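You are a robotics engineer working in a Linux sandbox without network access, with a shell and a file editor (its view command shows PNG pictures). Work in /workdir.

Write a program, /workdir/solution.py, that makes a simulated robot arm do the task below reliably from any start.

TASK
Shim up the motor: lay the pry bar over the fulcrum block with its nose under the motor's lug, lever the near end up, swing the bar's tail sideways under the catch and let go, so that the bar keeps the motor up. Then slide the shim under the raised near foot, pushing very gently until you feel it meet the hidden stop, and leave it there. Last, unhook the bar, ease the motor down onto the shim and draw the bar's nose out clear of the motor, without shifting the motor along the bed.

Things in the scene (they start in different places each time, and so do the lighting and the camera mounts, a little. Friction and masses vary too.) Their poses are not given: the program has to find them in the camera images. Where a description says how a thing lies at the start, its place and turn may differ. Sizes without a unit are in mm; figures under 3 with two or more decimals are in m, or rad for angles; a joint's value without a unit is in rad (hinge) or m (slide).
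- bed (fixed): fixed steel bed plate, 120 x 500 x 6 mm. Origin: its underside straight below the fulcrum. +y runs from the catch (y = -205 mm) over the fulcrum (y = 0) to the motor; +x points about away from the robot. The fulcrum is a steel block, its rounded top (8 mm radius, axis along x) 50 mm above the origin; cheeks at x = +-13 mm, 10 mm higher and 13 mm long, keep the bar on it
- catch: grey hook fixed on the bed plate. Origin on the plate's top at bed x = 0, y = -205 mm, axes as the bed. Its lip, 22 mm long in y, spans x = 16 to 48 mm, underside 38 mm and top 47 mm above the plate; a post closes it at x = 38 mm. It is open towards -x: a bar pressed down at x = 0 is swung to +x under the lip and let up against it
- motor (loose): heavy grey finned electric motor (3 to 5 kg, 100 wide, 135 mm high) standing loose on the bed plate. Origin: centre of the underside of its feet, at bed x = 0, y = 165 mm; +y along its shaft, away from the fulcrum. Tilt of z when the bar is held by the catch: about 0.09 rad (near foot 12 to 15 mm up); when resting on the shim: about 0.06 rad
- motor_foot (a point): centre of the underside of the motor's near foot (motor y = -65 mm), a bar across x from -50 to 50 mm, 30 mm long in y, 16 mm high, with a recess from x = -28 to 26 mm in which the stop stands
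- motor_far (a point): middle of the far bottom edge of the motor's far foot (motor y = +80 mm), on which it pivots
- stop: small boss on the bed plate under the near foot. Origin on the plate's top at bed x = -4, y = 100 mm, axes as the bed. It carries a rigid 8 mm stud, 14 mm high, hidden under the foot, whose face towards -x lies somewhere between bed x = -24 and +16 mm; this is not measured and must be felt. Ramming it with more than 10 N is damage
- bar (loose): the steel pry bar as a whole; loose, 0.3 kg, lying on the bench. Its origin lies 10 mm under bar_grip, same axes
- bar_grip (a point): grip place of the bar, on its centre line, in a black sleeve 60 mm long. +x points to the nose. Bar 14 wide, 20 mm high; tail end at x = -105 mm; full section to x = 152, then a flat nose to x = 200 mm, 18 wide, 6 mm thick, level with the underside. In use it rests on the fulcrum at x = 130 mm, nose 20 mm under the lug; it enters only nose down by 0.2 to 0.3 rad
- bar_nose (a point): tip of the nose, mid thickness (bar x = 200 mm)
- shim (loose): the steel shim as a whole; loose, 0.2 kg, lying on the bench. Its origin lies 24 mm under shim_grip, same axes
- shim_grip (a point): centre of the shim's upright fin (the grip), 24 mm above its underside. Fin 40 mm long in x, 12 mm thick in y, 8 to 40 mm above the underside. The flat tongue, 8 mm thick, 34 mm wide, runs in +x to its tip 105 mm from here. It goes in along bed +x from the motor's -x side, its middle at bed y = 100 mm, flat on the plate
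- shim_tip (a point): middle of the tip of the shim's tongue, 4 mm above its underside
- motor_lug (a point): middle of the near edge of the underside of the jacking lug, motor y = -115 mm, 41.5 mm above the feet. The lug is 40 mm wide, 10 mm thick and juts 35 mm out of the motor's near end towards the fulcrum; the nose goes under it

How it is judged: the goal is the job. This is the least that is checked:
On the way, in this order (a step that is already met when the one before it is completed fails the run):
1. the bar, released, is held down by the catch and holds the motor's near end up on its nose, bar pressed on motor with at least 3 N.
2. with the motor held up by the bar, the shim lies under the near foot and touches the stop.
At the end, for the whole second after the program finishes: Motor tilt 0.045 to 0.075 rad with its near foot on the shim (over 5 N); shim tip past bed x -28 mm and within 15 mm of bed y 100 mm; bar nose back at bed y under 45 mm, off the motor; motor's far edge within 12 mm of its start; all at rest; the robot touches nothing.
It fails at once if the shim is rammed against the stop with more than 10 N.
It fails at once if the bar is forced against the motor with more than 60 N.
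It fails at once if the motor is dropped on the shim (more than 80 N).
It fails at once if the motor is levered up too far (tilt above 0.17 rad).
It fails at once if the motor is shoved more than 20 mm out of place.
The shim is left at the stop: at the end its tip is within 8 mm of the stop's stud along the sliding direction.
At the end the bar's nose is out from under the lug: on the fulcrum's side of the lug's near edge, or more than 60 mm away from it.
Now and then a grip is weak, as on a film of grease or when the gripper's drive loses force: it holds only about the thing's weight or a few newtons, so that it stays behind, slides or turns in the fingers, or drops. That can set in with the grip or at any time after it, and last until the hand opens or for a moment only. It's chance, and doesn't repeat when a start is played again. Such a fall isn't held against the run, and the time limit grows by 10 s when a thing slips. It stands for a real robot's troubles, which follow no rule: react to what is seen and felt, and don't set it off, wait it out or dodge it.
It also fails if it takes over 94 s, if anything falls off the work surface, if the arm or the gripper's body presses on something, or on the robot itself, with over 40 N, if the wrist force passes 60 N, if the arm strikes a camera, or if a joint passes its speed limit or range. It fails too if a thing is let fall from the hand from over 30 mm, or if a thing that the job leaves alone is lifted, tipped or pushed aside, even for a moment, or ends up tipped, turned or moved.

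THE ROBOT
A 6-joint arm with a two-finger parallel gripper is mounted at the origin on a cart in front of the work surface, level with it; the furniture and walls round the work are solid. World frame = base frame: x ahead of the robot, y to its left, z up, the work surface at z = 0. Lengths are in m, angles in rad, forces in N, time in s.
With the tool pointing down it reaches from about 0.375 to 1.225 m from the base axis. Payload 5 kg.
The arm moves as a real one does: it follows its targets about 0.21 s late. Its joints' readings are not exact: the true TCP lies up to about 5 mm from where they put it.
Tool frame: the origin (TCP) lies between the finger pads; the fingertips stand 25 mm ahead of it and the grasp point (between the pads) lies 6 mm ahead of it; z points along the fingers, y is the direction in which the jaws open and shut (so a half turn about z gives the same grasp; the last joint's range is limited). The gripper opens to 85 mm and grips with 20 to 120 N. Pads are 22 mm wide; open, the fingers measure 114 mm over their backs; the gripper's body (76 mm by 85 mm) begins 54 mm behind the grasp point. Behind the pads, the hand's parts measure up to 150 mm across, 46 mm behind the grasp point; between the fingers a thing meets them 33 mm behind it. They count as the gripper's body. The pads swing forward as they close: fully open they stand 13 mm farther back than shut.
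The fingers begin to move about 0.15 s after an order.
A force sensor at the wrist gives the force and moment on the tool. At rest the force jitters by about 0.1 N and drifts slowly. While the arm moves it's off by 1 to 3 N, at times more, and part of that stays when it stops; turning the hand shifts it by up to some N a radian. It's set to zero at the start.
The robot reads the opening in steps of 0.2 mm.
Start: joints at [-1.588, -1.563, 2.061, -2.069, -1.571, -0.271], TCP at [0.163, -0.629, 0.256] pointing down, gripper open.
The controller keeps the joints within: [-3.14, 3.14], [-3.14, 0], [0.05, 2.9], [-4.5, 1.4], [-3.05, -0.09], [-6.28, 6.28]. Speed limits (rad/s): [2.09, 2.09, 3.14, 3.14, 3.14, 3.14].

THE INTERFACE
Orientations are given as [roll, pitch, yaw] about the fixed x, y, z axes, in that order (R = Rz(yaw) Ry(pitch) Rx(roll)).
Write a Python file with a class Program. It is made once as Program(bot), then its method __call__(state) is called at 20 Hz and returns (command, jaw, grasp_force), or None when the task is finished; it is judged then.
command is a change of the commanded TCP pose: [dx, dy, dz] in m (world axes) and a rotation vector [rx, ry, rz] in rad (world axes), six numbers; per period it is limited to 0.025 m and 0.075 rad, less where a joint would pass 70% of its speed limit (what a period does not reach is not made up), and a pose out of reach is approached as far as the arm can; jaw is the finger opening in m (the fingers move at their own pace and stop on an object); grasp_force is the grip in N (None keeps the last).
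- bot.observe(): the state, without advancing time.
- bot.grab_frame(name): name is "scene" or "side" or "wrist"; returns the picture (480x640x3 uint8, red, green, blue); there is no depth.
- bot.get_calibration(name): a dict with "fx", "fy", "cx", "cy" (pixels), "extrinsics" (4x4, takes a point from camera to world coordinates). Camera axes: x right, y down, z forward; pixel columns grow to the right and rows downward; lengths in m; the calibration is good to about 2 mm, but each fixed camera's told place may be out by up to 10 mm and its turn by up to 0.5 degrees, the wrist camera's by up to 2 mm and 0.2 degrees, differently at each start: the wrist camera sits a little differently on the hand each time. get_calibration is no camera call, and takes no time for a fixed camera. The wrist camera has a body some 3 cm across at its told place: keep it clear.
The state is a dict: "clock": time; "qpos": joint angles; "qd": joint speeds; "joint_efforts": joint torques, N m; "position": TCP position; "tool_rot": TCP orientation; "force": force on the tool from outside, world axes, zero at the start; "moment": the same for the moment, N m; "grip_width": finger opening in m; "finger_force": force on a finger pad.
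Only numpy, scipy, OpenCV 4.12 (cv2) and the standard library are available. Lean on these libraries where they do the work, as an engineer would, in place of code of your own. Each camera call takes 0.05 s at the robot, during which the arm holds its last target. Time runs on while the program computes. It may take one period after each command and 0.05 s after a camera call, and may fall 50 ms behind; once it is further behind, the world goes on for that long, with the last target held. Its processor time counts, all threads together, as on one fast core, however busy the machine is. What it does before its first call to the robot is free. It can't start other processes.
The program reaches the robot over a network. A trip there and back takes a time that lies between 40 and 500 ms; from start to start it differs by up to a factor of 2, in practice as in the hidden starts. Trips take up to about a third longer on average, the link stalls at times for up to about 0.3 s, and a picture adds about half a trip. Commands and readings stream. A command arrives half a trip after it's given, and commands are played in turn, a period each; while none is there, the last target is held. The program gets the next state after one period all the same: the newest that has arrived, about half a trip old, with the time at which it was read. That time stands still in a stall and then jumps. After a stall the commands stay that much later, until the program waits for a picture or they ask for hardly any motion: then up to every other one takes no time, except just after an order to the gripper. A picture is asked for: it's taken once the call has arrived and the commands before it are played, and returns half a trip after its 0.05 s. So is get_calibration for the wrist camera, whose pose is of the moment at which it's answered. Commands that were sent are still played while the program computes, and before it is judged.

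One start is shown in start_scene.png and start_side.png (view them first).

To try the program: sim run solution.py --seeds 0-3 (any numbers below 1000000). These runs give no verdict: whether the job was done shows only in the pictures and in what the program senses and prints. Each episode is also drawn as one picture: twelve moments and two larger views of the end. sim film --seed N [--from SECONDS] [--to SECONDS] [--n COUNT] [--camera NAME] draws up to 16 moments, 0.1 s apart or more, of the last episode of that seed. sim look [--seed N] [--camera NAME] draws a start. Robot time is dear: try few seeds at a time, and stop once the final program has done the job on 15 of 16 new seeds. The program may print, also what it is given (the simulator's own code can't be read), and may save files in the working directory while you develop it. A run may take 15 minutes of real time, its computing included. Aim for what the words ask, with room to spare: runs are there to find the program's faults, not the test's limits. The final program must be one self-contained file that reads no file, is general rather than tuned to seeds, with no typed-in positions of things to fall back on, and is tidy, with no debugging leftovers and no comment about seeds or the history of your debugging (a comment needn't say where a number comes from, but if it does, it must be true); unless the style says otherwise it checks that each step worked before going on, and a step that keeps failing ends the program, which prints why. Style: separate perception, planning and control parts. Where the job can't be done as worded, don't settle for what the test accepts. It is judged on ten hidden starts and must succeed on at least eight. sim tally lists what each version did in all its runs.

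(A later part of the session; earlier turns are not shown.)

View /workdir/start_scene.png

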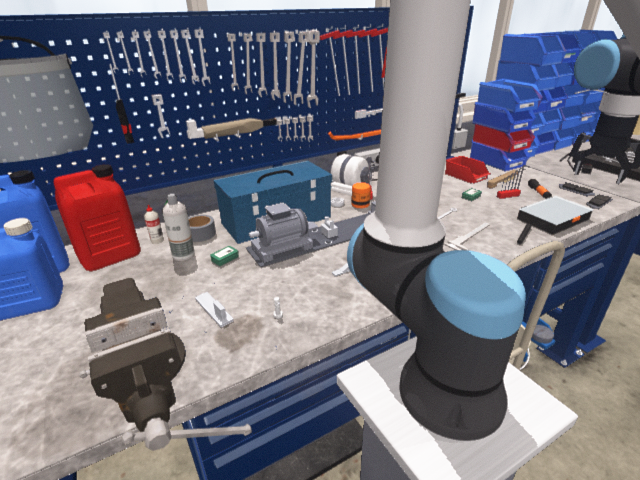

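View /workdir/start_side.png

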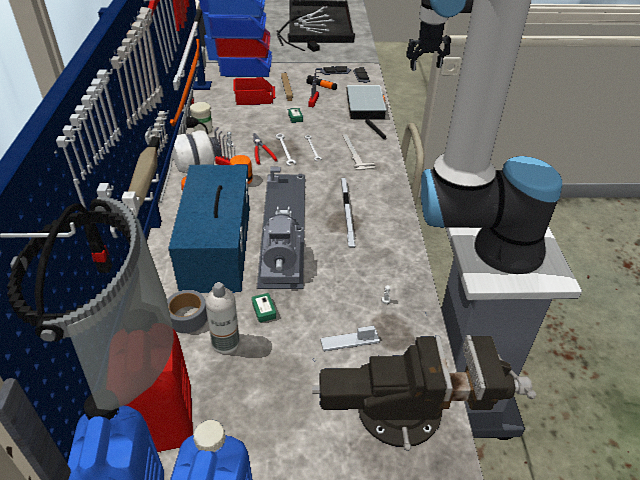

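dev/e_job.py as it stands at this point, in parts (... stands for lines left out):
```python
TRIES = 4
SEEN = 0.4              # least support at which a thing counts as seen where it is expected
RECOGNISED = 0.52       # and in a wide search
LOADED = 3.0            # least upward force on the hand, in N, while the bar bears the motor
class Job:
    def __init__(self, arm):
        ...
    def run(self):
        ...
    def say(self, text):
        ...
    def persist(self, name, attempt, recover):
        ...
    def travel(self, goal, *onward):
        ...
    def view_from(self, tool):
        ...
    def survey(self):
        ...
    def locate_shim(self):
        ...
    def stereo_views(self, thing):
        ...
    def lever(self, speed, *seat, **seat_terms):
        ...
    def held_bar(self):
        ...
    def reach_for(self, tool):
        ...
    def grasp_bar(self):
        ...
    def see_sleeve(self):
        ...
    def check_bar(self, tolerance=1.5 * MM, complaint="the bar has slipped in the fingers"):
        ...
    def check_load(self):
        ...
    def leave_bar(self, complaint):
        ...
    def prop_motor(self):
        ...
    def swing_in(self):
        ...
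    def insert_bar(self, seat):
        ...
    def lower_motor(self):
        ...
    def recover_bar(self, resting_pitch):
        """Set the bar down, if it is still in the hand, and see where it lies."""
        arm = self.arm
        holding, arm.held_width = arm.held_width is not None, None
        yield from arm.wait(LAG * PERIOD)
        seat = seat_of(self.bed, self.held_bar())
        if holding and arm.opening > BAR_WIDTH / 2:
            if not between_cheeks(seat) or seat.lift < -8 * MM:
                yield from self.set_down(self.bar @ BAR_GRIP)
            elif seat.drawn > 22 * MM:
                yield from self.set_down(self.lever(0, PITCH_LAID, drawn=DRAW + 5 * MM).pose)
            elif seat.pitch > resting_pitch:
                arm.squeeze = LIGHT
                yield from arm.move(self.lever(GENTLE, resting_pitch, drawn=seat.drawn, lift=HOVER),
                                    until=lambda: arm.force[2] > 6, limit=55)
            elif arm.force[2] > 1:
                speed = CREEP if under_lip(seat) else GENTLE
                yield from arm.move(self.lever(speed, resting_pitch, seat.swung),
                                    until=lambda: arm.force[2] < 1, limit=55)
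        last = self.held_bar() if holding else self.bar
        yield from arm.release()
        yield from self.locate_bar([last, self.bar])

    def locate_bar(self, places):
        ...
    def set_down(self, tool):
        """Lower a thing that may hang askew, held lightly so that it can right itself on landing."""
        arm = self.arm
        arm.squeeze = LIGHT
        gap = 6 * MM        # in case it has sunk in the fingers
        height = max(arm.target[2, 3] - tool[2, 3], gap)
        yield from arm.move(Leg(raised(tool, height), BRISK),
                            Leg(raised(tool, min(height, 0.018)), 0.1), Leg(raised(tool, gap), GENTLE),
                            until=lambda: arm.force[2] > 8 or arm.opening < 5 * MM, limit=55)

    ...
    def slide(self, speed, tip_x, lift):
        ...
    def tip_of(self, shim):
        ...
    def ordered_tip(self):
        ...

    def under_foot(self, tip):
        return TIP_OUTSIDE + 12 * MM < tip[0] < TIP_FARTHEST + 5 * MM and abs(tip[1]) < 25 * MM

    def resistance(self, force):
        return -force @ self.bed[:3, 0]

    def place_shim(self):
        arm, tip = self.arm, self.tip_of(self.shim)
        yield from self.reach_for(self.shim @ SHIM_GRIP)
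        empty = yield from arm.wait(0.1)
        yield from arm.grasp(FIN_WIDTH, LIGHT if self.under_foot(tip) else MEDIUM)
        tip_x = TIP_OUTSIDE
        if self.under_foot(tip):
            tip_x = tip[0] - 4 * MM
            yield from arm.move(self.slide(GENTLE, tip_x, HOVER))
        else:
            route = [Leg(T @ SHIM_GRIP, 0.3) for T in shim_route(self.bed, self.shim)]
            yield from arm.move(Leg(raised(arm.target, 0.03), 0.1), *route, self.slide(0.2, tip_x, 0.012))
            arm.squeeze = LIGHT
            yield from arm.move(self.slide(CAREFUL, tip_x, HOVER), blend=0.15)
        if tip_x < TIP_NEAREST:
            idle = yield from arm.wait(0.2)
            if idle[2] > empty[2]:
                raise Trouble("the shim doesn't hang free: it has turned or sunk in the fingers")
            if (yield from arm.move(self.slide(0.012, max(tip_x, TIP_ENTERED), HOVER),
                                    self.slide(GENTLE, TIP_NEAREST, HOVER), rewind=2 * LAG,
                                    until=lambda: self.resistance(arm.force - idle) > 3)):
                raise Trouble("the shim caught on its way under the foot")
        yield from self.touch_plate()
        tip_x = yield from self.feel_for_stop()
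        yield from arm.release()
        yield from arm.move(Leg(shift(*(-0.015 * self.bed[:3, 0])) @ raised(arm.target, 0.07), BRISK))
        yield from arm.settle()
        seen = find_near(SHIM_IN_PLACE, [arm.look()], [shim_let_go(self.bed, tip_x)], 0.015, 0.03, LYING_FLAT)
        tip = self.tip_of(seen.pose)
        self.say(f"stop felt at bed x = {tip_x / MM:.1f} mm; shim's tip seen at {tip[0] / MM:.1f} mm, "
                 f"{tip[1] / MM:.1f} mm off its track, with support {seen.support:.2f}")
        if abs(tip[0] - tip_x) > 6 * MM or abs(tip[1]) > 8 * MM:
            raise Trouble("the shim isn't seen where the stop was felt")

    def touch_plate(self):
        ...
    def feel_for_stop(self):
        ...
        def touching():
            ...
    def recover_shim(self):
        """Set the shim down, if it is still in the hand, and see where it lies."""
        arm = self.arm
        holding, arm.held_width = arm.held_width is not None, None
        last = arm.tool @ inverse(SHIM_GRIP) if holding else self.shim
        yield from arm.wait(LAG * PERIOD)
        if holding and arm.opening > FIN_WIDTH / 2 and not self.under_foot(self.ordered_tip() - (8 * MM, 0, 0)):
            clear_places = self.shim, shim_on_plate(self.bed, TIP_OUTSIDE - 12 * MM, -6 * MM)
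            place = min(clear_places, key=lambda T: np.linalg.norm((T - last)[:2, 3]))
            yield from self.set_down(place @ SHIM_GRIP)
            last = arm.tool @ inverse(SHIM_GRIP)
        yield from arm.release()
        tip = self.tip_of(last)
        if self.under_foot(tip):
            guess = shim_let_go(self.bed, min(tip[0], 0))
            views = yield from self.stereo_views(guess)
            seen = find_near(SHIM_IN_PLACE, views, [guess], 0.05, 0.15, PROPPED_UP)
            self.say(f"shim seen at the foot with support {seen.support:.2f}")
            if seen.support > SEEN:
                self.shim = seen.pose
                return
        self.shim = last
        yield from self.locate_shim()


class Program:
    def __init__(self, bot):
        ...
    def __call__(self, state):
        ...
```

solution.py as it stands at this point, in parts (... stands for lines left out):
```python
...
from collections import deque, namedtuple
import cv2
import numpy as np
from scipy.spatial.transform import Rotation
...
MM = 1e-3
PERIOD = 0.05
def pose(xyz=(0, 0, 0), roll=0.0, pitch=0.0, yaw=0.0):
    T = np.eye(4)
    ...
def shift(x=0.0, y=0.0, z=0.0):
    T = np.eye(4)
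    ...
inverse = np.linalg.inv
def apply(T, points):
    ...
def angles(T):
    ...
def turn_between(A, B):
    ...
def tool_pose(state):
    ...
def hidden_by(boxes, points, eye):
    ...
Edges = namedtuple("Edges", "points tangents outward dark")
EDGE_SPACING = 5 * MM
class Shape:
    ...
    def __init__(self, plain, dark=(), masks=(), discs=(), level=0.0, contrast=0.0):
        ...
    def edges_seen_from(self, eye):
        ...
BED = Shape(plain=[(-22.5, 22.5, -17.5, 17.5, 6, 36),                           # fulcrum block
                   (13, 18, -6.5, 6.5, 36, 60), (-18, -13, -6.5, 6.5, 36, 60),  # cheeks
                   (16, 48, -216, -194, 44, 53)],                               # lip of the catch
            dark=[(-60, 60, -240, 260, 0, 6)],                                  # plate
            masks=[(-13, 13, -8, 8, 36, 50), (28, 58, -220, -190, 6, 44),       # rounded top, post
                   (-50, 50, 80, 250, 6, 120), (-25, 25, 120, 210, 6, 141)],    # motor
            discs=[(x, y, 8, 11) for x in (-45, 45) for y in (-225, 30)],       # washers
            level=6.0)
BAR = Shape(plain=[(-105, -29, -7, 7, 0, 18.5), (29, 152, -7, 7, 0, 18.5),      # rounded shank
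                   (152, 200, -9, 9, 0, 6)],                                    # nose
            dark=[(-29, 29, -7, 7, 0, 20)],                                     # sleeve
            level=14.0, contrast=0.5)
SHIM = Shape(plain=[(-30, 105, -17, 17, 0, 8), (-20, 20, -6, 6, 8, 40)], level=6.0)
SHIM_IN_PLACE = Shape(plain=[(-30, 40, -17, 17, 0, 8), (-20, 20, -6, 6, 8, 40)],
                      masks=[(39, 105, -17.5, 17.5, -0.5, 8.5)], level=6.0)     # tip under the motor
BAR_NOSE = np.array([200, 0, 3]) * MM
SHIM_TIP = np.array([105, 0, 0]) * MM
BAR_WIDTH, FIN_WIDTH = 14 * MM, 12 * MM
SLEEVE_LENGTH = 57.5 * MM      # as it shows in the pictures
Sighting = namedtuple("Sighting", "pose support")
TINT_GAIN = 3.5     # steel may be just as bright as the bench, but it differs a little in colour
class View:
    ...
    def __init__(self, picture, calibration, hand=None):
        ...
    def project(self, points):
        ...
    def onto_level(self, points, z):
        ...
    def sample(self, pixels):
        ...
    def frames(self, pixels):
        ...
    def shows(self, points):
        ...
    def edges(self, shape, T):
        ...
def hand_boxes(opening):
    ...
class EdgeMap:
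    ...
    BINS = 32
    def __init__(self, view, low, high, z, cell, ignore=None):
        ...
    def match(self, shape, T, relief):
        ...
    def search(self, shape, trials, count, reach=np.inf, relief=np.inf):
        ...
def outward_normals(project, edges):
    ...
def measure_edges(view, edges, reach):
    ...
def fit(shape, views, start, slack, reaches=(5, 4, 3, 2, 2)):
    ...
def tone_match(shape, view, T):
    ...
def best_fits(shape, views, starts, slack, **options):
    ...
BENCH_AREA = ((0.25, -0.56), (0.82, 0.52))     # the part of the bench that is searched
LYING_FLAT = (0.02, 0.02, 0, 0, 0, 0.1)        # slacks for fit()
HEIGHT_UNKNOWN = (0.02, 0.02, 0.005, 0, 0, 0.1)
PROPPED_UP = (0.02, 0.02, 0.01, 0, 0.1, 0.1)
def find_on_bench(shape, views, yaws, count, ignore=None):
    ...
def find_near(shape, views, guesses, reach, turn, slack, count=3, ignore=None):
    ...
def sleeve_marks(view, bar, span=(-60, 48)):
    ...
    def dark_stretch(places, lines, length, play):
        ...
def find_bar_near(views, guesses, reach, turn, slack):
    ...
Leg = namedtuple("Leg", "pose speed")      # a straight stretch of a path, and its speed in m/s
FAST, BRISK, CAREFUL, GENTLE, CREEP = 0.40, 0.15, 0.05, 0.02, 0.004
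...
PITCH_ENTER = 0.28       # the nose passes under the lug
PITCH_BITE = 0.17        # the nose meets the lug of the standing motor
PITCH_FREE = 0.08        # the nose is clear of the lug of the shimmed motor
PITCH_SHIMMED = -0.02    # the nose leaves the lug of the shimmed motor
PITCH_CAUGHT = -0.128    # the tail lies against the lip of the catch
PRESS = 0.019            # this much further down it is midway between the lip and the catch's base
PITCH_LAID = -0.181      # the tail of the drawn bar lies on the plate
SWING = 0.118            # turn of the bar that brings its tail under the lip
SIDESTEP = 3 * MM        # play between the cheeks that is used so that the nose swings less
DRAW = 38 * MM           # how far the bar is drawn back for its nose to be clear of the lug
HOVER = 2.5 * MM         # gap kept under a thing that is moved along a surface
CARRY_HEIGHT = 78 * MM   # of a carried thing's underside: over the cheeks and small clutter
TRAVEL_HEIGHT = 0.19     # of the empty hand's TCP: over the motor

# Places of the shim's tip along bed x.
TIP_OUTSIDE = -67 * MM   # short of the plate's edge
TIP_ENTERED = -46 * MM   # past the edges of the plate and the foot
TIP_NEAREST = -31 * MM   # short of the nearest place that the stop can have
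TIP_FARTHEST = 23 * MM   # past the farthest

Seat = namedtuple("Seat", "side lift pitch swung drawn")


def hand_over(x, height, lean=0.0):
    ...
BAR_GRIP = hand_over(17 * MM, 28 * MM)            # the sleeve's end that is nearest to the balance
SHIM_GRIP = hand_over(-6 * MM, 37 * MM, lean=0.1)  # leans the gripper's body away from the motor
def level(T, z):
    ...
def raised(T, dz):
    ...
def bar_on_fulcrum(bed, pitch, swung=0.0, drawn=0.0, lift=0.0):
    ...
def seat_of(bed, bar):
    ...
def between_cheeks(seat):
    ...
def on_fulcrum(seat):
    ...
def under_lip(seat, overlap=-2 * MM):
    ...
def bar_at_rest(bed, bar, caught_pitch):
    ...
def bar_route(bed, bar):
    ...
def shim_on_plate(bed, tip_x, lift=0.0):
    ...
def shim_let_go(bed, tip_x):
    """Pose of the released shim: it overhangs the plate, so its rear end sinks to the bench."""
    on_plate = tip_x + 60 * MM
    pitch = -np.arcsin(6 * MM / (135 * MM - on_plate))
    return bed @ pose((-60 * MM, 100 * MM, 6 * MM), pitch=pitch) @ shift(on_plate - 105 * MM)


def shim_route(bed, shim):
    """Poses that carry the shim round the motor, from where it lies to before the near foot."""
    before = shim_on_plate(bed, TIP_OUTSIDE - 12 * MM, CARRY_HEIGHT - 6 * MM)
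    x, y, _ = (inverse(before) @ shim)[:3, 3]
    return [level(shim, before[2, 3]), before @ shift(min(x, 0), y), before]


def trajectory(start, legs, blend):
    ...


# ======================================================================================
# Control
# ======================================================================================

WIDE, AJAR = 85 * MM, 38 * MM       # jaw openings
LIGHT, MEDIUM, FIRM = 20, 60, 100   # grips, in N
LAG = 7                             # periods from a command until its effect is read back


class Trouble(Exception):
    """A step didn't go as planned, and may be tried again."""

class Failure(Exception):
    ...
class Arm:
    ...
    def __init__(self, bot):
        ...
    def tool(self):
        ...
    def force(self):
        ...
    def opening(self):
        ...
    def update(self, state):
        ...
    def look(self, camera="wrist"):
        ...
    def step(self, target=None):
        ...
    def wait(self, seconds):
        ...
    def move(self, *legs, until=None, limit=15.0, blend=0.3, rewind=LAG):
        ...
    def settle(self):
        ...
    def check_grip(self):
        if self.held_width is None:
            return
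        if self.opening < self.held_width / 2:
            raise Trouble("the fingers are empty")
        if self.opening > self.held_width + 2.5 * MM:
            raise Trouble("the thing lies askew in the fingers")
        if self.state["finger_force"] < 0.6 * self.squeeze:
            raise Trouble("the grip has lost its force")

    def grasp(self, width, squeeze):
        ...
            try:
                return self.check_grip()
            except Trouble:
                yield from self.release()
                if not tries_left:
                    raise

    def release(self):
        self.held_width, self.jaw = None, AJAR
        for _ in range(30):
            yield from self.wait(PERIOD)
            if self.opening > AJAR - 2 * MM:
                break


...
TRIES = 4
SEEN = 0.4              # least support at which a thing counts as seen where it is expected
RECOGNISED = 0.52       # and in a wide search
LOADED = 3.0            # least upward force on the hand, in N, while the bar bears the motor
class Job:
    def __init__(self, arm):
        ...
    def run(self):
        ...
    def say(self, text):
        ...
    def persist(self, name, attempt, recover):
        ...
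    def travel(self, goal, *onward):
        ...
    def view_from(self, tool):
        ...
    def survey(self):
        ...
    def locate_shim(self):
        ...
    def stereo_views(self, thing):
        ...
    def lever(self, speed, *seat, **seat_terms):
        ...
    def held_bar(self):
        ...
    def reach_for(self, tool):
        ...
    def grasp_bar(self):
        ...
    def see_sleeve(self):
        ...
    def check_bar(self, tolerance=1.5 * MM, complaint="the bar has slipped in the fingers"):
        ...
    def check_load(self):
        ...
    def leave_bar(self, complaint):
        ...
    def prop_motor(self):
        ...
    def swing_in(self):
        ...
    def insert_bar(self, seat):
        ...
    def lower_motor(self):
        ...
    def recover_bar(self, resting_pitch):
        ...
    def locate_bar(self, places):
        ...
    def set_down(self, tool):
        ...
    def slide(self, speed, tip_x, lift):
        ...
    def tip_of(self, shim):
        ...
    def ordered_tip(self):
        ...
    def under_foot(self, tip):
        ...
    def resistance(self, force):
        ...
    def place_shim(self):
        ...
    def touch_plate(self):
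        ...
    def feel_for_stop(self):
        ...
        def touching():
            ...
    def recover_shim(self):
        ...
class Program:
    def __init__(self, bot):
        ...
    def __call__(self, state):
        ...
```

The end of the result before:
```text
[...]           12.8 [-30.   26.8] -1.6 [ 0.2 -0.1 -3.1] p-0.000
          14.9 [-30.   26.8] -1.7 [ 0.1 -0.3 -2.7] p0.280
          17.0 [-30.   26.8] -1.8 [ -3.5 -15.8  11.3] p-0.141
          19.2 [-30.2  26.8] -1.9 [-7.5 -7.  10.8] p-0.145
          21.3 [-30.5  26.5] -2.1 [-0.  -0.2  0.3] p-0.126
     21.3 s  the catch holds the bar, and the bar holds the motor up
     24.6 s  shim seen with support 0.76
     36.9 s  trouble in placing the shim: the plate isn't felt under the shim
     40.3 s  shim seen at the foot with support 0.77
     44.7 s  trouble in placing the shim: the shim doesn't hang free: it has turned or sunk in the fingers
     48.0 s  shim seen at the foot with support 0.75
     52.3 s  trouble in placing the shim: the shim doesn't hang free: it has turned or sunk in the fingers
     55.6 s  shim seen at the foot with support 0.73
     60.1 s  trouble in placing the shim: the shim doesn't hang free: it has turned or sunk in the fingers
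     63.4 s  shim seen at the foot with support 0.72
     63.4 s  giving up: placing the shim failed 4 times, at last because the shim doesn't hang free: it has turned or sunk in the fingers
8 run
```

```bash
cd /workdir; cp data/log_5951131.pkl data/log_s15.pkl; cp data/log_5843696.pkl data/log_s12.pkl; python3 -c "
exec(open('dev/t3.py').read())
S,V=load('s12');trace(S,24,29.9,3);print();trace(S,34.8,40,3);print()
S,V=load('s15');trace(S,26.8,37,4);print();trace(S,42.6,44.8,3);pics([v for v in V if 24<v.t<41],3,1)"
```

View /workdir/data/m.png

```text
24.03 [495.49 276.28  39.62] [ 0.    0.   -0.03] p0.100 F [ 0.2  0.2 -0.1] M [-0.01  0.2  -0.  ] 38.0 0.0
24.18 [495.49 276.28  39.59] [-0.    0.    0.07] p0.100 F [0.2 0.3 0. ] M [-0.02  0.22  0.01] 17.9 0.0
24.34 [495.49 276.28  39.59] [-0.   0.   0.2] p0.100 F [ 0.1  0.4 -0. ] M [-0.01  0.22 -0.  ] 13.6 0.0
24.49 [495.54 276.22  39.69] [-0.05  0.06  0.13] p0.100 F [-3.7 -3.7  8.8] M [-0.98  1.05 -0.15] 11.2 42.9
24.63 [495.53 276.21  39.78] [-0.04  0.07  0.04] p0.100 F [ 0.4 -1.1  0.2] M [-0.38  0.13 -0.08] 11.0 58.8
24.79 [495.5  276.24  39.79] [-0.01  0.04  0.87] p0.100 F [ 0.7 -0.1 -0.6] M [-0.13  0.08 -0.04] 11.0 58.7
24.93 [495.49 276.25  39.8 ] [0.   0.03 8.36] p0.100 F [ 0.7 -0.  -1. ] M [-0.11  0.08 -0.05] 11.0 58.7
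25.09 [495.28 276.22  41.01] [ 0.21  0.06 22.97] p0.099 F [-0.5  0.  -2. ] M [-0.03  0.33 -0.01] 11.0 58.6
25.23 [495.25 276.21  46.81] [-1.79  0.3  45.14] p0.099 F [-0.5  0.8 -2.8] M [-0.02  0.32 -0.  ] 11.0 58.6
25.39 [495.31 276.22  61.76] [-20.26  -0.42  52.41] p0.099 F [ 1.3 -0.3 -3.5] M [-0.04  0.31 -0.01] 11.0 58.6
25.54 [492.24 276.69  85.23] [-37.79 -21.66  32.35] p0.099 F [-0.   0.9 -0.2] M [-0.    0.16 -0.  ] 11.0 58.6
25.69 [478.41 273.89 106.16] [-30.32 -61.06  11.43] p0.100 F [ 0.3  2.7 -0.1] M [0.2  0.25 0.02] 11.0 58.6
25.82 [462.99 258.83 114.39] [-19.17 -90.8    3.19] p0.100 F [-1.9  2.3 -1.7] M [0.24 0.44 0.02] 11.0 58.6
25.99 [451.99 220.59 117.19] [-12.44 -97.36   0.39] p0.100 F [-0.6  0.7 -2.5] M [0.09 0.37 0.  ] 11.0 58.6
26.14 [446.52 178.33 117.71] [-11.02 -98.9   -0.79] p0.099 F [ 1.2 -0.6 -0.7] M [ 0.04  0.33 -0.01] 11.0 58.6
26.28 [442.26 136.68 117.77] [ -6.96 -84.34 -12.63] p0.099 F [-0.5  1.7 -0.5] M [ 0.01  0.33 -0.02] 11.0 58.6
26.43 [438.42  94.44 116.29] [  1.41 -48.04 -36.52] p0.100 F [ 0.1  0.3 -2.4] M [-0.14  0.34 -0.03] 11.0 58.6
26.57 [437.13  65.66 107.41] [  6.33 -19.59 -45.86] p0.100 F [-0.5 -1.4 -0.2] M [-0.21  0.34 -0.04] 11.0 58.6
26.74 [439.73  50.9   85.61] [  4.51  -4.91 -28.03] p0.100 F [ 0.2  0.6 -2.3] M [-0.07  0.32 -0.02] 11.0 58.6
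26.89 [442.37  47.26  68.05] [  1.87  -1.27 -10.47] p0.099 F [ 0.6 -0.3 -1.9] M [-0.01  0.32 -0.02] 11.0 58.6
27.04 [443.52  46.34  60.28] [ 0.72 -0.36 -2.7 ] p0.099 F [ 0.7 -0.1 -1.5] M [ 0.02  0.32 -0.01] 11.0 58.6
27.18 [443.92  46.11  58.23] [ 0.32 -0.12 -5.65] p0.099 F [-0.3  0.4 -1.7] M [0.01 0.32 0.  ] 11.0 58.6
27.34 [444.09  46.04  57.14] [ 0.16 -0.06 -9.05] p0.100 F [ 0.2  0.3 -1.4] M [ 0.02  0.32 -0.01] 11.0 58.6
27.48 [444.2   46.01  53.62] [ 0.05 -0.02 -5.54] p0.100 F [-2.1  0.3 -0.9] M [ 0.01  0.68 -0.01] 11.0 53.5
27.64 [444.09  46.03  49.7 ] [ 0.16 -0.04 -1.62] p0.100 F [-0.9  0.2 -1.5] M [ 0.02  0.38 -0.  ] 11.2 38.6
27.78 [444.08  46.03  48.44] [ 0.16 -0.04 -0.36] p0.100 F [-0.8  0.3 -0.9] M [ 0.01  0.38 -0.01] 11.2 38.3
27.94 [444.1   46.03  48.09] [ 0.25 -0.05 -0.  ] p0.100 F [-0.8  0.2 -0.6] M [ 0.02  0.4  -0.  ] 11.2 38.2
28.09 [444.1   46.02  48.01] [ 1.14 -0.13  0.07] p0.100 F [-0.8  0.3 -0.7] M [ 0.03  0.37 -0.01] 11.2 38.2
28.24 [444.22  46.04  47.99] [ 2.71 -0.31  0.1 ] p0.100 F [-0.8  0.3 -0.6] M [ 0.04  0.39 -0.  ] 11.2 38.2
28.39 [444.91  45.96  47.99] [ 3.82 -0.4   0.1 ] p0.100 F [-0.8  0.3 -0.7] M [0.04 0.39 0.  ] 11.2 38.2
28.54 [446.26  45.82  47.98] [ 4.25 -0.43  0.1 ] p0.100 F [-1.1 -0.1 -0.6] M [ 0.01  0.39 -0.  ] 11.2 38.2
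28.69 [447.94  45.66  47.99] [ 4.37 -0.44  0.09] p0.100 F [-0.8  0.6 -1. ] M [ 0.03  0.39 -0.  ] 11.2 38.2
28.83 [449.61  45.5   47.99] [ 4.49 -0.45  0.09] p0.100 F [-0.6  0.4 -0.8] M [ 0.03  0.37 -0.03] 11.2 38.2
28.99 [451.34  45.35  47.9 ] [ 4.55 -0.48  0.18] p0.099 F [-3.4  0.1 -0.3] M [ 0.03  1.01 -0.02] 11.2 38.1
29.08 [452.36  45.27  47.86] [ 4.72 -0.51  0.23] p0.099 F [-3.1  0.5 -0.3] M [ 0.02  0.98 -0.03] 11.2 37.7
29.08 [452.36  45.27  47.86] [ 4.72 -0.51  0.23] p0.099 F [-3.1  0.5 -0.3] M [ 0.02  0.98 -0.03] 11.2 37.7
29.44 [453.83  45.38  46.76] [-5.11  0.19  1.32] p0.095 F [-29.3   0.7  11.6] M [ 0.05  7.29 -0.19] 11.2 39.3
29.59 [454.    45.43  46.53] [-5.28  0.14  1.55] p0.095 F [-31.9   1.3  11.9] M [ 0.15  8.18 -0.16] 11.2 39.4
29.74 [452.3   45.28  47.86] [-3.58  0.28  0.22] p0.099 F [-0.1  0.1 -1.7] M [ 0.02  0.31 -0.  ] 11.2 37.1
29.88 [449.82  45.5   47.96] [-1.1   0.06  0.13] p0.100 F [-0.2  0.3 -1.8] M [0.02 0.34 0.  ] 11.2 37.1

34.82 [427.47  48.08  41.23] [ 0.01  0.01 -1.65] p0.100 F [0.2 0.  0.2] M [ 0.01  0.21 -0.01] 38.0 0.0
34.98 [427.47  48.09  39.95] [ 0.01  0.   -0.37] p0.100 F [-0.1  0.   0.3] M [0.01 0.21 0.01] 38.0 0.0
35.12 [427.48  48.09  39.67] [ 0.01  0.   -0.09] p0.100 F [-0.1  0.1  0.1] M [ 0.02  0.2  -0.  ] 38.0 0.0
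35.27 [427.48  48.09  39.6 ] [-0.    0.   -0.02] p0.100 F [-0.1  0.   0. ] M [ 0.01  0.21 -0.  ] 32.2 0.0
35.42 [427.48  48.09  39.58] [0.   0.   0.12] p0.100 F [0.  0.2 0.2] M [ 0.02  0.21 -0.01] 15.7 0.0
35.58 [427.49  48.04  39.61] [-0.01  0.05  0.21] p0.100 F [-1.2 -3.7  1.5] M [-0.9   0.43 -0.12] 12.6 1.1
35.72 [427.55  48.    39.75] [-0.07  0.09  0.07] p0.100 F [-2.1 -0.9  4.7] M [-0.23  0.65 -0.07] 11.2 51.5
35.86 [427.54  48.04  39.81] [-0.06  0.06  0.01] p0.100 F [ 0.7 -0.6 -0.5] M [-0.18  0.06 -0.07] 11.0 58.5
36.01 [427.5   48.07  39.82] [-0.02  0.03  2.51] p0.100 F [ 0.4 -0.4 -0.7] M [-0.11  0.08 -0.04] 11.0 58.5
36.17 [427.43  48.1   39.9 ] [ 0.05 -0.   12.42] p0.100 F [ 0.2  0.1 -1.5] M [-0.01  0.19 -0.01] 11.0 58.4
36.33 [427.29  48.14  42.48] [ 0.19 -0.04 29.85] p0.099 F [ 0.3  0.7 -2.7] M [ 0.02  0.28 -0.  ] 11.0 58.4
36.33 [427.29  48.14  42.77] [ 0.19 -0.05 39.55] p0.099 F [ 0.1  0.9 -2.7] M [ 0.02  0.29 -0.01] 11.0 58.4
36.62 [427.55  48.09  59.94] [-0.07  0.01 22.38] p0.100 F [-0.1  0.1 -1.8] M [ 0.02  0.31 -0.01] 11.0 58.4
36.77 [427.32  48.13  68.76] [ 4.02 -0.65 32.65] p0.099 F [ 0.3  1.3 -1.3] M [ 0.02  0.33 -0.01] 11.0 58.4
36.92 [427.66  48.09  79.68] [10.47 -1.52  8.62] p0.099 F [-0.1  0.8 -1.9] M [ 0.03  0.37 -0.  ] 11.0 58.4
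37.07 [430.23  47.65  92.85] [ 12.43  -1.51 -27.26] p0.100 F [0.2 0.5 0.1] M [ 0.02  0.33 -0.01] 11.0 58.4
37.23 [435.87  46.86  90.26] [  8.37  -0.87 -32.68] p0.101 F [-0.2  0.5 -0.5] M [ 0.02  0.29 -0.  ] 11.0 58.4
37.38 [440.57  46.31  74.  ] [  3.67  -0.32 -16.42] p0.100 F [ 0.5 -0.3 -2.4] M [ 0.01  0.3  -0.01] 11.0 58.4
37.50 [442.68  46.13  63.82] [ 1.56 -0.14 -6.23] p0.099 F [ 0.3  0.4 -2.9] M [ 0.02  0.31 -0.01] 11.0 58.4
37.67 [443.76  46.05  58.79] [ 0.48 -0.06 -3.71] p0.099 F [-0.1  0.2 -1.8] M [ 0.01  0.32 -0.01] 11.0 58.4
37.81 [444.    46.04  57.69] [ 0.24 -0.05 -8.94] p0.100 F [-0.1 -0.1 -1.6] M [ 0.02  0.31 -0.  ] 11.0 58.4
37.96 [444.14  46.02  54.88] [ 0.1  -0.03 -6.8 ] p0.100 F [-0.6  0.4 -1.6] M [ 0.    0.31 -0.01] 11.0 58.4
38.11 [444.08  46.03  50.55] [ 0.17 -0.05 -2.46] p0.100 F [-0.1  0.4 -2. ] M [ 0.01  0.32 -0.01] 11.0 58.4
38.27 [444.06  46.03  48.59] [ 0.18 -0.05 -0.51] p0.100 F [-0.1  0.1 -2.1] M [ 0.02  0.32 -0.  ] 11.0 58.4
38.34 [444.08  46.03  48.28] [ 0.17 -0.05 -0.2 ] p0.100 F [-0.   0.3 -1.7] M [ 0.01  0.32 -0.02] 11.0 58.4
38.52 [444.09  46.03  48.03] [ 0.25 -0.05  0.05] p0.100 F [-0.2  0.1 -1.5] M [ 0.02  0.32 -0.01] 11.0 58.4
38.72 [444.09  46.03  47.97] [ 1.15 -0.14  0.11] p0.100 F [-0.2  0.2 -1.7] M [ 0.03  0.33 -0.01] 11.0 58.4
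38.85 [444.2   46.03  47.97] [ 2.73 -0.29  0.12] p0.100 F [-0.3  0.  -1.7] M [ 0.02  0.33 -0.01] 11.0 58.4
39.02 [444.95  45.95  47.96] [ 3.77 -0.39  0.12] p0.100 F [-0.1 -0.2 -1.7] M [ 0.01  0.33 -0.01] 11.0 58.4
39.17 [446.34  45.81  47.97] [ 4.18 -0.42  0.11] p0.100 F [-0.1  0.2 -1.6] M [ 0.02  0.31 -0.02] 11.0 58.4
39.32 [448.02  45.66  47.97] [ 4.29 -0.44  0.11] p0.100 F [-0.1 -0.2 -1.7] M [ 0.02  0.33 -0.  ] 11.0 58.4
39.48 [449.89  45.48  47.97] [ 4.21 -0.43  0.11] p0.100 F [-0.3  0.2 -1.9] M [ 0.02  0.32 -0.01] 11.0 58.4
39.58 [450.32  45.54  47.48] [-4.58  0.3   0.6 ] p0.098 F [-18.3   0.8   6.9] M [ 0.13  4.64 -0.11] 11.0 59.7
39.77 [449.81  45.54  47.73] [-4.07  0.3   0.35] p0.099 F [ 0.3 -0.6 -1.3] M [ 0.01  0.22 -0.02] 11.0 58.4
39.92 [446.98  45.77  47.95] [-1.24  0.08  0.13] p0.100 F [-0.3  0.3 -2. ] M [ 0.02  0.35 -0.02] 11.0 58.4

26.83 [452.11 334.26  39.21] [ 0.   -0.    0.04] p0.100 F [ 0.2 -0.3  0.2] M [0.09 0.2  0.01] 23.4 0.0
27.04 [452.15 334.31  39.24] [-0.04 -0.05  0.16] p0.100 F [0.1 0.2 0.5] M [0.2  0.18 0.03] 13.4 0.2
27.24 [452.19 334.33  39.41] [-0.08 -0.07  0.03] p0.100 F [-0.4  0.3  1.5] M [0.19 0.34 0.05] 11.0 58.7
27.44 [452.14 334.29  39.43] [-0.03 -0.03  0.01] p0.100 F [ 0.6  0.1 -0.2] M [0.23 0.07 0.06] 11.0 58.5
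27.64 [452.12 334.27  39.45] [-0.01 -0.01  8.33] p0.100 F [ 0.4 -0.1 -0.8] M [0.17 0.12 0.04] 11.0 58.4
27.84 [451.9  334.18  42.3 ] [ 0.21  0.08 21.32] p0.099 F [-0.2 -0.6 -1.6] M [0.12 0.32 0.01] 11.0 58.3
28.03 [451.88 334.16  50.22] [ 0.19 -0.05 50.15] p0.099 F [-0.6 -0.4 -2.7] M [0.12 0.32 0.01] 11.0 58.3
28.24 [452.16 334.2   75.26] [-0.71 -6.69 41.95] p0.099 F [-0.6  1.1 -2.7] M [0.13 0.31 0.01] 11.0 58.3
28.43 [452.36 333.31 103.77] [ -4.02 -47.73  13.44] p0.100 F [ 1.  -0.1 -1.3] M [0.21 0.27 0.03] 11.0 58.3
28.63 [450.91 315.57 115.01] [ -6.91 -89.84   2.2 ] p0.100 F [-0.7  2.4 -1.6] M [0.29 0.31 0.04] 11.0 58.3
28.84 [447.89 266.89 117.11] [  -8.24 -101.      0.1 ] p0.099 F [-1.5  1.1 -1.4] M [0.11 0.33 0.01] 11.0 58.3
29.02 [444.36 214.04 117.43] [  -9.06 -107.99   -0.23] p0.099 F [-1.3 -0.  -2.5] M [0.06 0.32 0.  ] 11.0 58.3
29.24 [439.79 149.65 117.43] [  -8.34 -101.07   -1.8 ] p0.099 F [-1.7 -1.7 -2. ] M [0.04 0.32 0.01] 11.0 58.3
29.44 [435.53  90.28 117.16] [ -1.43 -67.57 -24.2 ] p0.099 F [ 0.4 -1.6 -2.7] M [-0.04  0.33 -0.01] 11.0 58.3
29.64 [433.6   43.71 108.49] [  6.47 -21.88 -45.63] p0.100 F [-0.8 -2.7 -1.1] M [-0.18  0.36 -0.03] 11.0 58.4
29.83 [436.85  26.24  83.65] [  4.33  -4.56 -26.45] p0.100 F [ 0.2 -1.8 -2.5] M [-0.04  0.34 -0.01] 11.0 58.4
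30.04 [439.99  22.41  62.92] [ 1.19 -0.73 -5.71] p0.099 F [ 0.2 -0.3 -2.4] M [0.04 0.33 0.01] 11.0 58.4
30.23 [440.82  21.85  58.11] [ 0.36 -0.17 -3.4 ] p0.099 F [ 0.1 -0.5 -1.9] M [0.04 0.32 0.01] 11.0 58.4
30.44 [441.06  21.74  56.23] [ 0.12 -0.06 -8.53] p0.100 F [ 0.1 -0.5 -1.5] M [0.04 0.32 0.  ] 11.0 58.4
30.64 [441.03  21.74  50.55] [ 0.15 -0.06 -2.84] p0.100 F [-0.  -0.8 -1.8] M [0.06 0.34 0.  ] 11.0 58.4
30.83 [441.01  21.74  48.13] [ 0.18 -0.06 -0.42] p0.100 F [-0.1 -0.5 -1.9] M [0.05 0.33 0.  ] 11.0 58.4
31.03 [441.03  21.74  47.67] [ 0.25 -0.07  0.03] p0.100 F [-0.1 -0.3 -1.5] M [ 0.04  0.33 -0.  ] 11.0 58.4
31.24 [441.05  21.74  47.6 ] [ 1.62 -0.26  0.1 ] p0.100 F [-0.  -0.2 -1.6] M [ 0.05  0.34 -0.  ] 11.0 58.4
31.44 [441.61  21.67  47.59] [ 3.44 -0.51  0.12] p0.100 F [-0.2 -0.2 -1.5] M [0.05 0.34 0.01] 11.0 58.4
31.64 [443.36  21.43  47.59] [ 4.07 -0.58  0.11] p0.100 F [-0.2 -0.4 -1.6] M [0.05 0.33 0.  ] 11.0 58.4
31.84 [445.63  21.12  47.59] [ 4.18 -0.59  0.11] p0.100 F [ 0.3 -0.1 -1.4] M [0.04 0.32 0.01] 11.0 58.4
32.04 [447.99  20.81  47.59] [ 4.2  -0.59  0.11] p0.100 F [-0.  -0.2 -1.6] M [0.05 0.34 0.01] 11.0 58.4
32.24 [450.37  20.49  47.59] [ 4.2  -0.59  0.11] p0.100 F [ 0.1 -0.4 -1.4] M [0.04 0.32 0.  ] 11.0 58.4
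32.44 [452.75  20.17  47.59] [ 4.2  -0.59  0.11] p0.100 F [-0.2 -0.4 -2.1] M [ 0.04  0.32 -0.  ] 11.0 58.4
32.64 [455.12  19.86  47.59] [ 4.2  -0.59  0.12] p0.100 F [-0.3 -0.3 -1.7] M [ 0.04  0.32 -0.  ] 11.0 58.4
32.83 [457.41  19.56  47.59] [ 4.49 -0.64  0.12] p0.100 F [-0.   0.1 -1. ] M [ 0.    0.26 -0.03] 11.0 58.3
33.03 [459.84  19.23  47.61] [ 5.63 -0.78  0.09] p0.100 F [-0.4  0.3 -0.9] M [0.05 0.34 0.01] 11.4 36.6
33.23 [462.62  18.86  47.61] [ 6.82 -0.94  0.09] p0.100 F [-0.4  0.3 -0.5] M [0.07 0.34 0.01] 11.4 36.5
33.43 [466.43  18.35  47.62] [ 6.97 -0.96  0.08] p0.100 F [-0.6  0.1 -0.6] M [0.05 0.35 0.01] 11.4 36.5
33.64 [470.5   17.8   47.62] [ 5.87 -0.81  0.08] p0.100 F [-0.5 -0.5 -0.7] M [0.05 0.33 0.01] 11.4 36.5
33.84 [474.2   17.31  47.63] [ 2.67 -0.38  0.08] p0.100 F [-0.6 -0.4 -1.3] M [0.05 0.31 0.01] 11.4 36.5
34.04 [476.21  17.04  47.62] [ 0.66 -0.11  0.08] p0.100 F [-0.5 -0.4 -1. ] M [0.04 0.31 0.01] 11.4 36.5
34.24 [476.67  16.98  47.62] [ 0.2  -0.06  0.09] p0.100 F [-0.7 -0.3 -0.8] M [0.05 0.33 0.  ] 11.4 36.5
34.26 [476.68  16.98  47.62] [ 0.19 -0.05  0.09] p0.100 F [-0.8 -0.3 -0.6] M [0.06 0.34 0.01] 11.4 36.5
34.61 [476.75  16.97  47.62] [ 0.12 -0.05 -0.21] p0.100 F [-0.7 -0.3 -0.7] M [0.07 0.33 0.02] 11.4 36.5
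34.84 [476.75  16.98  47.62] [ 0.12 -0.05 -0.41] p0.100 F [-0.5 -0.3 -0.6] M [0.1  0.32 0.03] 11.4 36.5
35.04 [476.76  16.97  47.4 ] [ 0.11 -0.05 -1.  ] p0.100 F [-0.5 -0.2 -0.8] M [ 0.08  0.33 -0.  ] 11.4 36.5
35.17 [476.76  16.97  47.04] [ 0.11 -0.04 -1.23] p0.100 F [-0.7 -0.2 -0.8] M [0.07 0.33 0.02] 11.4 36.4
35.44 [476.76  16.97  46.09] [ 0.11 -0.05 -1.08] p0.100 F [-0.4 -0.3 -0.8] M [0.06 0.33 0.02] 11.4 36.2
35.64 [476.76  16.97  45.35] [ 0.11 -0.04 -1.14] p0.100 F [-0.5 -0.2 -0.3] M [0.06 0.39 0.02] 11.4 36.1
35.83 [476.76  16.97  44.65] [ 0.11 -0.04 -1.24] p0.100 F [-0.6 -0.2 -0.3] M [0.06 0.38 0.  ] 11.4 36.0
36.04 [476.75  16.97  43.79] [ 0.12 -0.04 -1.18] p0.100 F [-0.8  0.  -0.3] M [0.07 0.4  0.  ] 11.4 35.9
36.20 [476.75  16.97  43.15] [ 0.12 -0.04 -0.95] p0.100 F [-1.  -0.  -0.2] M [0.06 0.41 0.01] 11.4 35.8
36.20 [476.75  16.97  43.15] [ 0.12 -0.04 -0.95] p0.100 F [-1.  -0.  -0.2] M [0.06 0.41 0.01] 11.4 35.8
36.64 [476.74  16.97  42.18] [ 0.13 -0.05  0.03] p0.100 F [-1.  -0.2 -0.2] M [0.06 0.45 0.02] 11.4 35.7
36.84 [476.74  16.98  42.13] [ 0.13 -0.05  0.08] p0.100 F [-1.1 -0.2 -0.1] M [0.07 0.42 0.01] 11.4 35.7

42.62 [473.61  16.13  41.05] [-0.   -0.    0.08] p0.218 F [ 0.  -0.3  0.4] M [0.05 0.46 0.02] 17.0 0.0
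42.76 [473.61  16.14  41.05] [-0.   -0.01  0.16] p0.218 F [0.  0.6 0.8] M [0.31 0.44 0.06] 14.1 0.5
42.91 [473.61  16.14  41.11] [ 0.   -0.01  0.09] p0.218 F [-0.3  0.   0.6] M [0.11 0.51 0.02] 11.7 20.0
43.07 [473.58  16.14  41.14] [ 0.03 -0.01  0.06] p0.218 F [ 0.4 -0.3 -0.6] M [ 0.05  0.43 -0.  ] 11.7 19.8
43.22 [473.57  16.14  41.15] [0.03 0.07 0.51] p0.218 F [ 0.3 -0.3 -0.8] M [0.03 0.46 0.01] 11.7 19.8
43.36 [473.51  16.15  41.16] [0.03 0.29 1.65] p0.217 F [ 0.  -0.7 -0.9] M [-0.02  0.48 -0.02] 11.7 19.8
43.51 [473.56  16.21  41.57] [-0.07  0.5   2.63] p0.210 F [ 0.6 -0.8 -0.2] M [-0.04  0.2  -0.02] 11.7 19.9
43.67 [473.75  16.33  42.66] [-0.31  0.65  2.92] p0.193 F [ 0.9 -0.7  1.2] M [-0.05 -0.18  0.  ] 11.7 20.1
43.82 [473.81  16.53  43.95] [-0.42  0.7   2.94] p0.170 F [ 0.8 -0.   1.4] M [-0.13 -0.28 -0.02] 11.7 20.1
43.96 [473.79  16.76  45.23] [-0.43  0.61  2.38] p0.147 F [ 1.7 -0.7  0.6] M [-0.13 -0.32 -0.04] 11.7 20.1
44.12 [473.71  17.04  46.55] [-0.35  0.35  1.15] p0.123 F [ 1.6 -0.8  0.3] M [-0.09 -0.25 -0.02] 11.7 20.0
44.27 [473.66  17.21  47.42] [-0.31  0.19  0.29] p0.108 F [ 1.3 -0.9  0.2] M [-0.1  -0.25 -0.04] 11.7 20.0
44.41 [473.61  17.29  47.73] [-0.25  0.11 -0.02] p0.103 F [ 1.  -0.7  0.3] M [-0.09 -0.33 -0.03] 11.7 20.0
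44.57 [473.6   17.31  47.83] [-0.25  0.09 -0.13] p0.101 F [ 1.2 -0.8  0.5] M [-0.1  -0.35 -0.03] 11.7 20.0
44.72 [473.55  17.32  47.83] [-0.2   0.07 -0.12] p0.101 F [ 1.  -0.8  0.3] M [-0.08 -0.31 -0.03] 11.7 20.0
```

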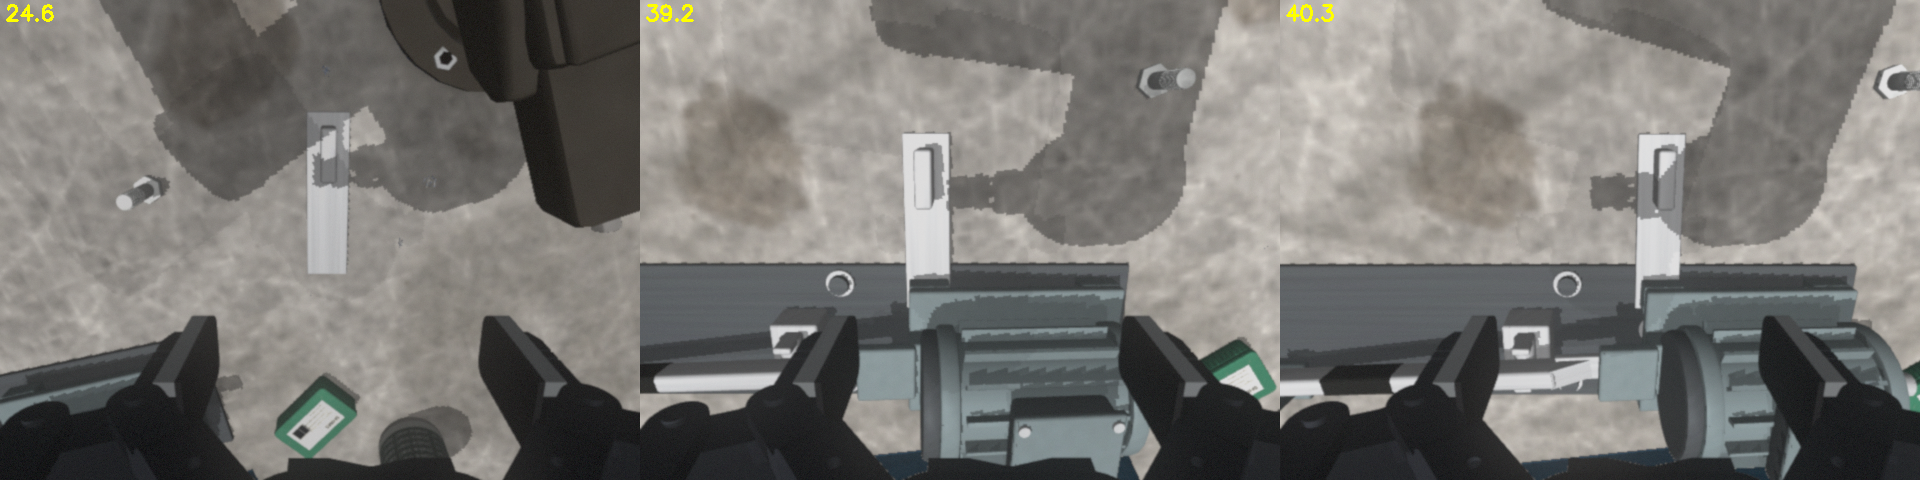

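```bash
cd /workdir; python3 - <<'E'
exec(open('/workdir/dev/ed.py').read())
ed('d_ctrl',"LIGHT, MEDIUM, FIRM = 20, 60, 100   #","LIGHT, FIRM = 20.0, 100.0           #","0.6 * self.squeeze","0.8 * self.squeeze",
'''    def release(self):''','''    def loosen(self, width):
        """Ease a firm grip to a light one. The drive locks itself, so the fingers must open a hair."""
        if self.state["finger_force"] > 0.8 * FIRM:
            self.jaw, self.squeeze = width - 0.6 * MM, LIGHT

    def release(self):''')
s=open('dev/e_job.py').read();a=s.index("    def place_shim");b=s.index("        yield from arm.release()\n        yield from arm.move(Leg(shift(*(-0.015")
s=s[:a]+'''    def place_shim(self):
        arm, tip = self.arm, self.tip_of(self.shim)
        yield from self.reach_for(self.shim @ SHIM_GRIP)
        empty = yield from arm.wait(0.15)
        yield from arm.grasp(FIN_WIDTH, LIGHT)
        if self.under_foot(tip):
            tip_x = tip[0] - 4 * MM
            yield from arm.move(self.slide(GENTLE, tip_x, HOVER))
        else:
            tip_x = TIP_OUTSIDE
            route = [Leg(T @ SHIM_GRIP, 0.3) for T in shim_route(self.bed, self.shim)]
            yield from arm.move(Leg(raised(arm.target, 0.02), 0.1), *route,
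                                self.slide(BRISK, tip_x, 0.012), self.slide(CAREFUL, tip_x, HOVER))
            if (yield from arm.wait(0.15))[2] > empty[2]:
                raise Trouble("the shim doesn't hang free: it has turned or sunk in the fingers")
        if tip_x < TIP_NEAREST:
            idle = yield from arm.wait(0.1)
            if (yield from arm.move(self.slide(0.012, max(tip_x, TIP_ENTERED), HOVER),
                                    self.slide(GENTLE, TIP_NEAREST, HOVER), rewind=2 * LAG,
                                    until=lambda: self.resistance(arm.force - idle) > 2.5)):
                raise Trouble("the shim caught on its way under the foot")
        yield from self.touch_plate()
        tip_x = yield from self.feel_for_stop()
'''+s[b:]
open('dev/e_job.py','w').write(s)
ed('e_job','''        if holding and arm.opening > BAR_WIDTH / 2:
''','''        if holding and arm.opening > BAR_WIDTH / 2:
            if seat.drawn > 22 * MM or seat.pitch > resting_pitch or not on_fulcrum(seat):
                arm.loosen(BAR_WIDTH)
''',"                arm.squeeze = LIGHT\n","","        arm.squeeze = LIGHT\n","",
"hang askew, held lightly so that it can right itself on landing.","hang askew; if it is held lightly, it rights itself on landing.",
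'''            views = yield from self.stereo_views(guess)
            seen = find_near(SHIM_IN_PLACE, views, [guess], 0.05, 0.15, PROPPED_UP)
''','''            view = yield from self.view_from(level(guess, self.bed[2, 3]) @ hand_over(0, TRAVEL_HEIGHT))
            for reach in (0.05, 0.03):      # its slope follows from how far in it lies
                seen = find_near(SHIM_IN_PLACE, [view], [guess], reach, 0.15, LYING_FLAT)
                guess = shim_let_go(self.bed, min(self.tip_of(seen.pose)[0], TIP_FARTHEST))
''',"if seen.support > SEEN:","if seen.support > SEEN and self.under_foot(self.tip_of(seen.pose)):",
"TIP_OUTSIDE + 12 * MM < tip[0]","PLATE_EDGE < tip[0]","self.ordered_tip() - (8 * MM, 0, 0)","self.ordered_tip() - (12 * MM, 0, 0)")
ed('c_plan','''    return [level(shim, before''','''    if np.hypot(x, y) < 15 * MM:
        return []
    return [level(shim, before''',"TIP_OUTSIDE = -67 * MM   # short of the plate's edge\n","TIP_OUTSIDE = -67 * MM   # short of the plate's edge\nPLATE_EDGE = -60 * MM\n","tip_x + 60 * MM","tip_x - PLATE_EDGE","(-60 * MM, 100","(PLATE_EDGE, 100")
E
bash dev/inj "{0:[('insert_bar',1.7,'moment'),('feel_for_stop',.5,'drive')],1:[('feel_for_stop',6,'grease')],4:[('swing_in',1.9,'drive'),('place_shim',6.9,'drop')],7:[('insert_bar',1.7,'drop')]}"; sim run dev/logged.py --seeds 0,1,4,7 | grep -v drawn
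```

```text
seed 0: stopped at 15.27 s: the force at the wrist passed 60 N (15.27 s, 1.75 s of it while the program computed)
  peaks (forces smoothed over 0.04 s; joint_speed as a share of its limit): {'wrist_N': 60.46, 'joint_speed': 0.34}
  printed:
    log 5628638
      4.7 s  bed seen with support 0.70, bar with 0.72
          7.7 [-30.5  27. ] 0.8 [1.  1.1 2.1] p0.000
          8.6 [-30.5  27. ] 0.8 [ 0.   0.1 -3.2] p-0.000
     10.0 s  trouble in propping the motor up: the fingers are empty
          injected ('insert_bar', 1.7, 'moment') at 9.4
     13.1 s  bar seen with support 0.68
seed 1: ran (93.52 s, 1.32 s of it while the program computed)
  peaks (forces smoothed over 0.04 s; joint_speed as a share of its limit): {'wrist_N': 22.0, 'joint_speed': 0.48}
  printed:
    log 5805577
      5.0 s  bed seen with support 0.79, bar with 0.61
          7.9 [-29.5  27. ] -1.1 [-2.3  0.8  4.4] p0.000
          8.8 [-29.5  27. ] -1.1 [-0.1 -0.1 -2.8] p-0.000
      9.7 s  trouble in propping the motor up: the grip has lost its force
     15.4 s  bar seen with support 0.72
          18.3 [-29.8  27. ] -1.2 [0.2 1.4 3.9] p0.000
          19.2 [-29.8  26.8] -1.2 [-0.4 -0.2 -2.9] p-0.000
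          21.2 [-29.8  27. ] -1.3 [ 0.1  0.1 -3.2] p-0.000
          23.2 [-29.8  27. ] -1.2 [ 0.1  0.  -2.7] p0.280
          25.3 [-30.   26.8] -1.4 [  0.8 -16.    9.2] p-0.141
          27.7 [-30.   26.8] -1.5 [-5.6 -8.9  9.7] p-0.145
          29.9 [-30.5  26.5] -1.6 [ 0.1 -0.1 -0. ] p-0.124
     29.9 s  the catch holds the bar, and the bar holds the motor up
     33.2 s  shim seen with support 0.74
     36.0 s  trouble in placing the shim: the grip has lost its force
     38.8 s  shim seen with support 0.69
          touch [-31.    0.    0.2] bed z 1.9
          push peak 2.0
     64.8 s  trouble in placing the shim: the shim rubs, or gives way in the fingers
          injected ('feel_for_stop', 6, 'grease') at 55.7
     67.1 s  shim seen at the foot with support 0.68
          touch [-12.    0.    0.6] bed z 1.9
          push peak 3.8
     79.5 s  stop felt at bed x = -7.7 mm; shim's tip seen at -8.0 mm, -0.7 mm off its track, with support 0.70
          83.9 [-29.   27.8] -1.6 [-1.2 -0.4  2. ] p-0.122
          84.9 [-28.8  27.8] -1.5 [-1.5 -9.8  8.5] p-0.138
          88.2 [-29.   27.8] -1.4 [ 0.1  1.3 -1.3] p0.078
          90.6 [-28.8  27.8] -1.4 [-1.7  0.7  1.8] p-0.179
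          91.1 [-28.8  27.8] -1.4 [-0.1  0.1  0.2] p-0.181
     92.2 s  done: the motor rests on the shim and the bar is clear
seed 4: ran (83.15 s, 1.73 s of it while the program computed)
  peaks (forces smoothed over 0.04 s; joint_speed as a share of its limit): {'wrist_N': 39.79, 'joint_speed': 0.49}
  printed:
    log 5693900
      4.8 s  bed seen with support 0.75, bar with 0.70
          7.9 [-30.2  27. ] 0.1 [0.9 1.2 2.5] p0.000
          8.8 [-30.2  27. ] 0.1 [ 0.2  0.3 -2.7] p-0.000
          10.7 [-30.2  27. ] 0.2 [-0.2 -0.1 -3.3] p-0.000
          12.9 [-30.2  27. ] 0.1 [ 0.1  0.1 -2.9] p0.280
          15.0 [-30.2  27. ] -0.1 [ -7.5 -23.9  12.7] p-0.139
     17.2 s  trouble in propping the motor up: the grip has lost its force
          injected ('swing_in', 1.9, 'drive') at 16.9
     21.4 s  bar seen with support 0.66
     24.3 s  shim seen with support 0.81
     32.3 s  trouble in placing the shim: the shim caught on its way under the foot
          injected ('place_shim', 6.9, 'drop') at 31.2
     35.7 s  shim seen with support 0.81
     41.6 s  trouble in placing the shim: the shim caught on its way under the foot
     44.5 s  shim seen with support 0.81
          touch [-31.    0.    0.8] bed z -1.4
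          push peak 3.7
     68.1 s  stop felt at bed x = -10.6 mm; shim's tip seen at -9.9 mm, 0.7 mm off its track, with support 0.78
          72.9 [-29.   28.5] 0.2 [ 4.8 -0.2 -2.3] p-0.128
          73.9 [-28.8  28.5] 0.2 [-25.3 -12.8  26.3] p-0.143
          77.8 [-29.   28.5] 0.2 [ 0.8  2.3 -0.1] p0.078
          80.2 [-29.   28.5] 0.2 [-0.3  0.3 -3. ] p-0.178
          80.7 [-29.  28.] 0.4 [-0.1  0.1  0.1] p-0.181
     81.8 s  done: the motor rests on the shim and the bar is clear
seed 7: ran (19.06 s, 1.97 s of it while the program computed)
  peaks (forces smoothed over 0.04 s; joint_speed as a share of its limit): {'wrist_N': 12.14, 'joint_speed': 0.35}
  printed:
    log 5636844
      5.0 s  bed seen with support 0.81, bar with 0.69
          8.1 [-30.2  27. ] -0.4 [1.6 0.2 0.4] p0.000
          9.0 [-30.2  27. ] -0.4 [-0.1  0.2 -2.8] p-0.000
     10.6 s  trouble in propping the motor up: the fingers are empty
          injected ('insert_bar', 1.7, 'drop') at 9.8
     14.2 s  bar seen with support 0.00
     17.4 s  bar seen with support 0.01
     17.4 s  giving up: can't find the bar lying upright
4 run
```

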